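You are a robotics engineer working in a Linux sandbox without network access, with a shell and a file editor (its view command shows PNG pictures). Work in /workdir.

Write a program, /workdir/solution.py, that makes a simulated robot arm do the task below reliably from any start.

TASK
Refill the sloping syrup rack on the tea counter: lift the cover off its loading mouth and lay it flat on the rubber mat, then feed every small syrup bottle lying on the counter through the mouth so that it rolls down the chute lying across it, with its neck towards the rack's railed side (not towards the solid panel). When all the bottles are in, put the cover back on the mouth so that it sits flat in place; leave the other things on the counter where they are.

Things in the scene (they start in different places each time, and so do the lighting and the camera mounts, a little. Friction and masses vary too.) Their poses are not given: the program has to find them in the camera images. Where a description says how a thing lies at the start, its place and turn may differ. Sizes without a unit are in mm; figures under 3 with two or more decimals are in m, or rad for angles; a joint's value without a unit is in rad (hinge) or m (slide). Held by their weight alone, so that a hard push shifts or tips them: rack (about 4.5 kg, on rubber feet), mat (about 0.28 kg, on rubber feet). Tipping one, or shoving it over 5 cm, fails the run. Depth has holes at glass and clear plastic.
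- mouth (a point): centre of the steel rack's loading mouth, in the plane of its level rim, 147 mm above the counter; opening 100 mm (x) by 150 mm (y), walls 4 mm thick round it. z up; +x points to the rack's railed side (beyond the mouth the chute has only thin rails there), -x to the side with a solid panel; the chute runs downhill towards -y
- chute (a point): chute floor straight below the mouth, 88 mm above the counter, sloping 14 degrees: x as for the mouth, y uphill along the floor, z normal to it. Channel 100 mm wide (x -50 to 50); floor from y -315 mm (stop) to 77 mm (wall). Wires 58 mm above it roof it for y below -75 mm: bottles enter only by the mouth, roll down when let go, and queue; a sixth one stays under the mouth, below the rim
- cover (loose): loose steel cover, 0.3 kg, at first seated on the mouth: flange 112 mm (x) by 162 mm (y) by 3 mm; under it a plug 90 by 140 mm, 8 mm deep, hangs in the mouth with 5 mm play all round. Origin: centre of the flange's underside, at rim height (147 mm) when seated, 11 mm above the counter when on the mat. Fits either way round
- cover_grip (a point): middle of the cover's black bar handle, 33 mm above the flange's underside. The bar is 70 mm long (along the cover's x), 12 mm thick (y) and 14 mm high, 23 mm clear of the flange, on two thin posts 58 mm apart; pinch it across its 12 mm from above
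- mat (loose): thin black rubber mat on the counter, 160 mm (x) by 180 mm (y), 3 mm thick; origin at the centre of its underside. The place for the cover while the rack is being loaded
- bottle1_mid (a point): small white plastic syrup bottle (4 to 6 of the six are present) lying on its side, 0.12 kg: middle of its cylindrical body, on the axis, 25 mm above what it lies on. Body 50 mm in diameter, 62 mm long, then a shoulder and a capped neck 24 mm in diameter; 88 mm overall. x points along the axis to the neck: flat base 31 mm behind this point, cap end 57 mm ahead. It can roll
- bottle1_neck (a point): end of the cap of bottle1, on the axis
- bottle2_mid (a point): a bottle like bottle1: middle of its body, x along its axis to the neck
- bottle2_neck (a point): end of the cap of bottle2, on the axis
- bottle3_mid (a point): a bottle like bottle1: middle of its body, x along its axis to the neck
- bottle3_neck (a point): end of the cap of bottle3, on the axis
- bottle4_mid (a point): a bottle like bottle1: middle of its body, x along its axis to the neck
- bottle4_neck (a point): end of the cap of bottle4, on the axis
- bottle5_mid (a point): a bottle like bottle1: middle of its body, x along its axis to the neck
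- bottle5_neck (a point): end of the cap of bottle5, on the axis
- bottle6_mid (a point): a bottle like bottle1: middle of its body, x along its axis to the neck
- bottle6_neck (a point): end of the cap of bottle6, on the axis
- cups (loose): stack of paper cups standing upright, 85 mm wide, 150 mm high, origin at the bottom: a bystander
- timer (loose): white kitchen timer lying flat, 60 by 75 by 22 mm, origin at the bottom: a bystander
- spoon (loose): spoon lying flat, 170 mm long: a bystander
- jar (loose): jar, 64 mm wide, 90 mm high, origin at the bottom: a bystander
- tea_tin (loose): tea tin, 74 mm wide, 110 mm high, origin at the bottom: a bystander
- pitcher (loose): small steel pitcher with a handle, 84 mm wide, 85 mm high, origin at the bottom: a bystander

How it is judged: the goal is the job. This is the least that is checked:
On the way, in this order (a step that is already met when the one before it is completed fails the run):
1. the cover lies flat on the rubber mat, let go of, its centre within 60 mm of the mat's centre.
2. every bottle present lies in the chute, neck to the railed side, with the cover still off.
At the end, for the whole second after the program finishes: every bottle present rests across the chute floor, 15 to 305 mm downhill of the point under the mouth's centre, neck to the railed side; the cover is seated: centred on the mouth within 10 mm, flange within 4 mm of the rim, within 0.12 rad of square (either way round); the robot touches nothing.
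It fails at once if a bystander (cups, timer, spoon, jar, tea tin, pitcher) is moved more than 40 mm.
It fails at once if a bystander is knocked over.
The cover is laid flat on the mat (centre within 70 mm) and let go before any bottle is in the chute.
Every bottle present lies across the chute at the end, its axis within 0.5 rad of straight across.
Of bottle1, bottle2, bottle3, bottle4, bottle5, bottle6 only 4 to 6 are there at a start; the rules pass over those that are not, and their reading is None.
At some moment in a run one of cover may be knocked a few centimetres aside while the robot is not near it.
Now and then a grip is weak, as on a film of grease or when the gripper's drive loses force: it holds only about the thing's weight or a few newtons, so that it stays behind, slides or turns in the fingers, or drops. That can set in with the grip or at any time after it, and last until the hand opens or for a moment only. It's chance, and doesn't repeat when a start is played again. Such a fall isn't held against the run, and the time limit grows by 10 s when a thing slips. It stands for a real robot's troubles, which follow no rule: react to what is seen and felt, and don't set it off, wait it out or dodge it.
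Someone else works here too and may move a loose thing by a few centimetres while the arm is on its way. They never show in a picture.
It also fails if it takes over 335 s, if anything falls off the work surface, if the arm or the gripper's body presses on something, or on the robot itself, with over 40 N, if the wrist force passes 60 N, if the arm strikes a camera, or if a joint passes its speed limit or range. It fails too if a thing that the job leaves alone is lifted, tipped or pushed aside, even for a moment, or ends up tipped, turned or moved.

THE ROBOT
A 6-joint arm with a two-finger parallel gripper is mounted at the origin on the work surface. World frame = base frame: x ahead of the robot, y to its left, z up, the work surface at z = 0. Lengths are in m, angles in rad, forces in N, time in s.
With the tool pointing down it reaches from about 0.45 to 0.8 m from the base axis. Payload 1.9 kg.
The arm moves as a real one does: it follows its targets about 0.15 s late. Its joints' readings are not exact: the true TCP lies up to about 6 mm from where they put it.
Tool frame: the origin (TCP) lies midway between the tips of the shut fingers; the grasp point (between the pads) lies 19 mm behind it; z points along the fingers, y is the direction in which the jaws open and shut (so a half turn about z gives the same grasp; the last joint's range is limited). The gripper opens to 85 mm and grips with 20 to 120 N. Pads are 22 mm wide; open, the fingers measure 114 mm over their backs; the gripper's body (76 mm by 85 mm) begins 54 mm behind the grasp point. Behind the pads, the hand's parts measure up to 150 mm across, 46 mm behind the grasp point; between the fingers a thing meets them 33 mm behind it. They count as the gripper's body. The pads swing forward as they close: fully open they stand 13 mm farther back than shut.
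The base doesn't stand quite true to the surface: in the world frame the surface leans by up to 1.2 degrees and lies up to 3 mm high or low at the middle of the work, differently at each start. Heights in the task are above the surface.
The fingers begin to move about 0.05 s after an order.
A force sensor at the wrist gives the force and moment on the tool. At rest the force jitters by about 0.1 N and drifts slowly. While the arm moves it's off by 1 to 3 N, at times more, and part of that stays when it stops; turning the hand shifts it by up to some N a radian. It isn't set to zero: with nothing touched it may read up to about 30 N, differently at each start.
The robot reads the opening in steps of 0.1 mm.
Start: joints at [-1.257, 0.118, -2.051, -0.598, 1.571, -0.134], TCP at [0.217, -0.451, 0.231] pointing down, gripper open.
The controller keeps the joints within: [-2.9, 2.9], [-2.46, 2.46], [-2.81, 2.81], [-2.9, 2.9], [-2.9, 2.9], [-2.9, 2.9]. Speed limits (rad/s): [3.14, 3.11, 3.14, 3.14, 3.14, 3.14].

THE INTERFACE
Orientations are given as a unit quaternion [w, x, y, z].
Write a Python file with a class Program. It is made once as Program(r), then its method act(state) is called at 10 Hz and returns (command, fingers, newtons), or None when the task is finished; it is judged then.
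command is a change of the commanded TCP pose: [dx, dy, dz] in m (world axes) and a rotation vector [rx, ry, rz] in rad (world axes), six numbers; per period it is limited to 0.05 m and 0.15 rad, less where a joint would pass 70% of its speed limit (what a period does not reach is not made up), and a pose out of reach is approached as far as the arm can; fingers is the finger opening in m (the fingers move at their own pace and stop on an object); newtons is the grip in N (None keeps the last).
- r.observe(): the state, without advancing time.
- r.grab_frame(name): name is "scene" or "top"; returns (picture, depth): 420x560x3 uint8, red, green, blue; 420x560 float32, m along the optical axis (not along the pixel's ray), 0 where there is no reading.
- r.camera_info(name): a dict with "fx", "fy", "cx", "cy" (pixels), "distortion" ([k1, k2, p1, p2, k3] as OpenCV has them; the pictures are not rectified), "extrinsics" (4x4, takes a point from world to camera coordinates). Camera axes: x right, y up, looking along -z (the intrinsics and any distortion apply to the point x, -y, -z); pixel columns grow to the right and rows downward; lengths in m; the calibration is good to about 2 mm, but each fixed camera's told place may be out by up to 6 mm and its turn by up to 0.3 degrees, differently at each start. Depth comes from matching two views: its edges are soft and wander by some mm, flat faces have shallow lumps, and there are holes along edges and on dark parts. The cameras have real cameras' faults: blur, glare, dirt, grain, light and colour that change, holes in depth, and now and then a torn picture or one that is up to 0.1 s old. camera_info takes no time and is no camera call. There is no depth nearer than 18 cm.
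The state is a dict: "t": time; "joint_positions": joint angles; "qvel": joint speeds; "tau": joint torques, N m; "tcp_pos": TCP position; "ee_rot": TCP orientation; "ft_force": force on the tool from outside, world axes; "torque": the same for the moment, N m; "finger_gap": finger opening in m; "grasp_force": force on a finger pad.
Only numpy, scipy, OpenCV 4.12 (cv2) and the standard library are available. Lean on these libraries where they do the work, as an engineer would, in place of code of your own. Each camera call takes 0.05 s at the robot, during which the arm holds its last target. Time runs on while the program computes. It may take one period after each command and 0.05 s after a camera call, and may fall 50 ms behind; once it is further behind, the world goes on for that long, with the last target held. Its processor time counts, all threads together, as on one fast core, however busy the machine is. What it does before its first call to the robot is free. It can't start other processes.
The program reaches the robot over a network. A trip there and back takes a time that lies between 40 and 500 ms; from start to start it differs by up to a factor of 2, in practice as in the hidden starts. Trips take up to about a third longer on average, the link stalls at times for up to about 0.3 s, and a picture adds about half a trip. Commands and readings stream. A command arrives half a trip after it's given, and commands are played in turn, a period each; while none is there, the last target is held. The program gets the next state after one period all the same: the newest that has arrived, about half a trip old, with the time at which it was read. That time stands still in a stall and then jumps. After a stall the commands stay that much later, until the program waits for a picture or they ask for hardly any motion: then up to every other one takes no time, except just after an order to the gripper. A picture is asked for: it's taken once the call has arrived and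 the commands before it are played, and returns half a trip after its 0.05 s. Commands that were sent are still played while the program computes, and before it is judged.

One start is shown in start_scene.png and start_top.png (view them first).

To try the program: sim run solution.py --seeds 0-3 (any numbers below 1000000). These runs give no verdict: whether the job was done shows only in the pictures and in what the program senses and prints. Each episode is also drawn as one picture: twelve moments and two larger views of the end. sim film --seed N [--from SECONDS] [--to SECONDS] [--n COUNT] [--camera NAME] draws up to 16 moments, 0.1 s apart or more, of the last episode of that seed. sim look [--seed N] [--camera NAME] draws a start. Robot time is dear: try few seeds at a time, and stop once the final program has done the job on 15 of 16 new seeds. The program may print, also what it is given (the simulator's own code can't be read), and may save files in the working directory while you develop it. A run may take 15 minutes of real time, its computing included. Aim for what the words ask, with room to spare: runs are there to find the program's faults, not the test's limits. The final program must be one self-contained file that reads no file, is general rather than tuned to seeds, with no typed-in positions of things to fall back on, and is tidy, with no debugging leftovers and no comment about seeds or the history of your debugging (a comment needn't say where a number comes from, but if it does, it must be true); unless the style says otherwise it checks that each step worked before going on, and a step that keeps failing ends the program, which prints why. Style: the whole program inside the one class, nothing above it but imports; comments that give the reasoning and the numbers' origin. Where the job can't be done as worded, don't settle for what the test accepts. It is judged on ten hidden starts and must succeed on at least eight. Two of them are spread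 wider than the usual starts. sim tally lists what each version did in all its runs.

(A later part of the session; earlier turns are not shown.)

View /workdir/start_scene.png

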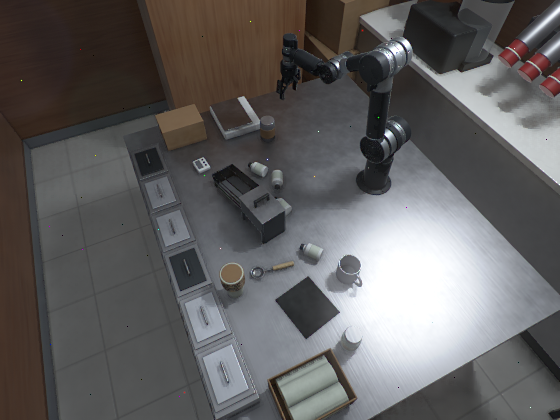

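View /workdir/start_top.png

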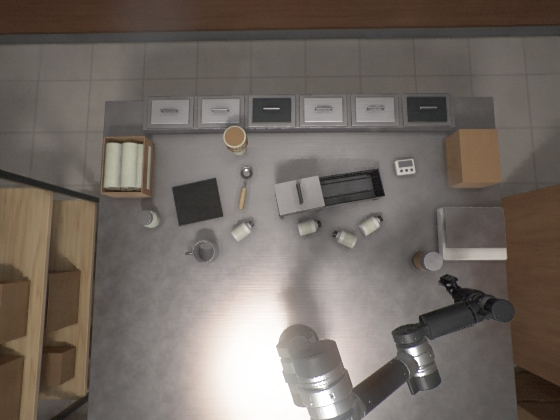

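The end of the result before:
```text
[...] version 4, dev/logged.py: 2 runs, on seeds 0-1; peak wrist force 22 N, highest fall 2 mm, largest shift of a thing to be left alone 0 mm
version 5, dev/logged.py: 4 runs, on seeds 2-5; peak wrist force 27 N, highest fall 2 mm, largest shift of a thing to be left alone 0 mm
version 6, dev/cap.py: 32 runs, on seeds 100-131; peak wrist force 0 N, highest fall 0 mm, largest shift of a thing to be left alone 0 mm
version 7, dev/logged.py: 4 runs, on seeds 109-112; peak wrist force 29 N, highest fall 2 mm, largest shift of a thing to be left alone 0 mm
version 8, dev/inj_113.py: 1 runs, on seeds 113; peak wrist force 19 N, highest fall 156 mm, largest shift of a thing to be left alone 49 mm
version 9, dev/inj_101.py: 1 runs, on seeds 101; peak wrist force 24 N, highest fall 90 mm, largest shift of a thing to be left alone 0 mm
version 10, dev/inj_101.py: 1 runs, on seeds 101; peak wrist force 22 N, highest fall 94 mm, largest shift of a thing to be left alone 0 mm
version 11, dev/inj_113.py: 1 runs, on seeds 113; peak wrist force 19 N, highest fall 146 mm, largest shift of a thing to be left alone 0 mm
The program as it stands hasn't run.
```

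```bash
cd /workdir && sim film --seed 101 --from 68 --to 80 --n 12 --camera top; ls -t *.png | head -3; cat dev/wrap.txt dev/inj.txt
```

```text
picture: /workdir/pics/part_3_101.png
start_scene.png
start_top.png

import pickle as _pk
_P = Program
class Program(_P):
    def grab(self, count):
        v = _P.grab(self, count)
        if not hasattr(self, 'fh'):
            self.fh = open('/workdir/data/run_%d.pkl' % abs(int(self.state['ft_force'][0]*1e3)), 'wb'); self.say('log ' + self.fh.name)
            _pk.dump(('info', {n: self.r.camera_info(n) for n in self.cams}), self.fh)
        if self.fh.tell() > 3e7: self.fh = open(self.fh.name + '+', 'wb')
        _pk.dump(('grab', self.state, count, {n: (a.astype(np.float16), b.astype(np.float16)) for n, (a, b) in v.items()},
                  {n: {k: x for k, x in c.items() if k != 'rays'} for n, c in self.cams.items()},
                  {k: getattr(self, k, None) for k in ('rack', 'mat', 'lean', 'origin', 'target')}), self.fh)
        return v
    def act(self, state):
        c = _P.act(self, state)
        _pk.dump(('tick', state, self.hand(), self.target, self.opening), self.fh); self.fh.flush()
        return c

_Q = Program
class Program(_Q):
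    plan = None; hold = 0
    def act(self, state):
        c = _Q.act(self, state)
        if c is None or not hasattr(self, 'mat'): return c
        if self.plan is None: self.plan = list(PLAN)
        x, y, z = self.relative(self.rack, self.target[:3]); b = self.holds_bottle() and self.opening == 0; k = self.holds_cover() and self.opening == 0
        still = abs(state['qvel']).max() < .05
        cond = {'carry': b and z > .18 and abs(y) < .2 and x < -.09, 'show': b and z > .18 and abs(x + .125) < .015 and still, 'over': b and .16 < z < .175 and abs(x + .013) < .01 and abs(y) < .02 and still, 'rim': b and z > .16 and -.06 < x < -.035 and abs(y) < .03,
                'cover': k and z > .18 and .15 < y < .2, 'cover_mouth': k and z > .18 and .03 < y < .07}
        if self.plan and self.hold <= -30 and cond[self.plan[0]]:
            self.say('INJECT ' + self.plan.pop(0)); self.hold = 6; self.gap = state['finger_gap'] + .006
        self.hold -= 1
        return (c[0], self.gap, c[2]) if self.hold >= 0 else c
```

View /workdir/pics/part_3_101.png

```bash
cd /workdir && cat dev/out.txt | head -120; ls -t dev/*.txt data/run* | head
```

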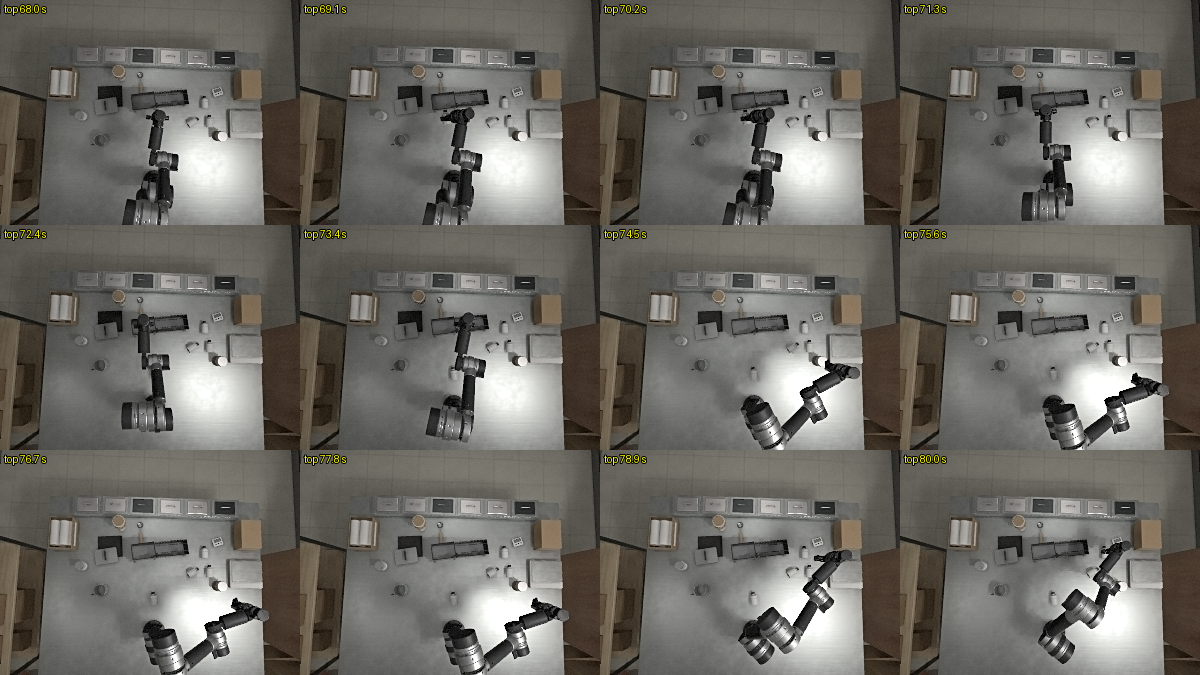

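```text
seed 113: ran (205.73 s, 7.56 s of it while the program computed)
  peaks (forces smoothed over 0.04 s; joint_speed as a share of its limit): {'wrist_N': 19.21, 'joint_speed': 0.47}
  printed:
       0.0 s  log /workdir/data/run_5371.pkl
       0.0 s  DBG cover 0.42 (array([0.6296, 0.0366, 0.1483, 0.1576, 0.    , 0.    ]), array([0.0024, 0.0058, 0.1508]))
       0.0 s  DBG cover 0.42 (array([0.6296, 0.0358, 0.146 , 0.1566, 0.    , 0.    ]), array([0.0021, 0.0051, 0.1485]))
       8.0 s  DBG there [0.96]
      16.8 s  DBG mat 0.58 [ 0.    -0.001  0.     0.015  0.     0.   ]
      24.5 s  DBG mat 0.59 [-0.    -0.001  0.    -0.012  0.     0.   ]
      24.5 s  DBG laid 0.48 [0.0015 0.0015 0.     0.0207 0.     0.    ]
      45.0 s  DBG mouth -0.0023 0.0048 -0.0004
      48.5 s  DBG open rack [-0.0009  0.0022  0.    ] 0.003
      48.5 s  0 in the chute, 4 on the counter
      48.5 s  DBG plan 0.0120 [0.476 0.242 0.007 1.647 0.    0.   ] [-0.002  0.     0.018  0.     0.     0.   ] 0.078
      56.4 s  DBG there [0.95]
      66.6 s  INJECT show
      66.7 s  DBG held 0.30 [-0.0036  0.      0.0096] 1.20 gap 0.0484
      66.7 s  DBG held 0.31 [0.0036 0.     0.0006] 1.50 gap 0.0484
      69.1 s  the bottle was dropped
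      71.5 s  0 in the chute, 4 on the counter
      71.5 s  DBG plan 0.0120 [ 0.549 -0.369  0.007 -1.04   0.     0.   ] [-0.002  0.     0.018  0.     0.     0.   ] 0.078
      76.6 s  DBG there [0.54 0.75]
      76.6 s  DBG there [0.56 0.78]
      76.6 s  the bottle has moved
      80.5 s  0 in the chute, 4 on the counter
      80.5 s  DBG plan 0.0120 [ 0.549 -0.369  0.007 -1.033  0.     0.   ] [-0.002  0.     0.018  0.     0.     0.   ] 0.078
      95.4 s  DBG held 0.45 [-0.0012 -0.     -0.0006] 0.00 gap 0.0485
      98.0 s  INJECT over
     103.3 s  DBG feed True -0.0332 0
     108.2 s  0 in the chute, 3 on the counter
     108.2 s  DBG plan 0.0120 [ 0.474 -0.037  0.007  0.595  0.     0.   ] [-0.002  0.     0.018  0.     0.     0.   ] 0.078
     113.9 s  DBG there [0.88]
     123.1 s  DBG held 0.44 [0.0012 0.     0.0012] 0.00 gap 0.0484
     125.8 s  INJECT over
     130.8 s  DBG feed True -0.0332 0
     135.5 s  1 in the chute, 2 on the counter
     135.5 s  DBG plan 0.0108 [ 0.556 -0.24   0.011  1.661  0.    -0.3  ] [-0.002  0.     0.015  0.     0.     0.   ] 0.078
     142.5 s  DBG there [0.93 0.93]
     154.2 s  DBG held 0.39 [ 0.0036  0.     -0.    ] 0.00 gap 0.0483
     156.9 s  INJECT over
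     162.2 s  DBG feed True -0.0332 0
     166.9 s  1 in the chute, 1 on the counter
     166.9 s  DBG plan 0.0094 [0.424 0.32  0.016 0.398 0.    0.45 ] [-0.01  0.    0.01  0.    0.    0.  ] 0.078
     173.3 s  DBG there [0.97 0.98]
     184.5 s  DBG held 0.39 [ 0.     -0.      0.0012] 0.00 gap 0.0481
     192.4 s  DBG feed True -0.0332 0
     196.8 s  2 in the chute, 0 on the counter
     202.6 s  2 in the chute, 0 on the counter
     202.6 s  stopped: only 2 of 4 bottles lie across the chute, and none is on the counter
seed 113 drawn, picture: /workdir/pics/film_55_113.png
1 run
seed 101: ran (173.49 s, 6.24 s of it while the program computed)
  peaks (forces smoothed over 0.04 s; joint_speed as a share of its limit): {'wrist_N': 21.81, 'joint_speed': 0.41}; upsets: ['cover knocked at 29.1 s']
  printed:
       0.0 s  log /workdir/data/run_9747.pkl
       0.0 s  DBG cover 0.50 (array([0.5611, 0.0902, 0.1501, 0.1487, 0.    , 0.    ]), array([-0.0003,  0.0051,  0.1526]))
       0.0 s  DBG cover 0.50 (array([0.5607, 0.0891, 0.1463, 0.1463, 0.    , 0.    ]), array([-0.0017,  0.004 ,  0.1488]))
       8.3 s  DBG there [0.99]
      17.4 s  DBG mat 0.58 [-0.001 -0.     0.     0.007  0.     0.   ]
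      25.6 s  DBG mat 0.55 [ 0.001  0.     0.    -0.008  0.     0.   ]
      25.6 s  DBG laid 0.59 [-0.0005 -0.0015  0.      0.0199  0.      0.    ]
      49.0 s  DBG mouth -0.0078 0.0044 -0.0018
      52.4 s  DBG open rack [-0.0021  0.0013  0.    ] 0.007
      52.4 s  0 in the chute, 4 on the counter
      52.4 s  DBG plan 0.0120 [ 0.445  0.002  0.007 -0.038  0.     0.   ] [-0.002  0.     0.018  0.     0.     0.   ] 0.078
      59.1 s  DBG there []
      69.1 s  DBG held 0.46 [0. 0. 0.] 0.00 gap 0.0484
      71.0 s  INJECT rim
      75.1 s  0 in the chute, 3 on the counter
      75.1 s  DBG plan 0.0120 [ 0.57  -0.361  0.007  0.093  0.     0.   ] [-0.002  0.     0.018  0.     0.     0.   ] 0.078
      80.6 s  DBG there [0.96]
      92.5 s  DBG held 0.43 [ 0.0006  0.     -0.0018] 0.00 gap 0.0483
      95.2 s  INJECT over
     100.8 s  DBG feed True -0.0332 0
     105.6 s  1 in the chute, 2 on the counter
     105.6 s  DBG plan 0.0120 [ 0.427 -0.268  0.007 -0.907  0.     0.   ] [-0.002  0.     0.018  0.     0.     0.   ] 0.078
     110.5 s  DBG there [0.9]
     121.1 s  DBG held 0.44 [-0.0006  0.     -0.0006] 0.00 gap 0.0485
     129.7 s  DBG feed True -0.0332 0
     134.2 s  2 in the chute, 1 on the counter
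     134.2 s  DBG plan 0.0120 [ 0.431 -0.403  0.007  0.162  0.     0.   ] [-0.002  0.     0.018  0.     0.     0.   ] 0.078
     139.6 s  DBG there [0.82 0.93]
     150.8 s  DBG held 0.44 [ 0.0048 -0.      0.0006] 0.00 gap 0.0486
     159.1 s  DBG feed True -0.0332 0
     163.6 s  3 in the chute, 0 on the counter
     169.9 s  3 in the chute, 0 on the counter
     169.9 s  stopped: only 3 of 4 bottles lie across the chute, and none is on the counter
seed 101 drawn, picture: /workdir/pics/film_56_101.png
1 run
dev/out.txt
dev/o1.txt
data/run_5371.pkl+
dev/o2.txt
data/run_9747.pkl+
data/run_9747.pkl
data/run_5371.pkl
dev/inj.txt
dev/capmap.txt
dev/wrap.txt
```

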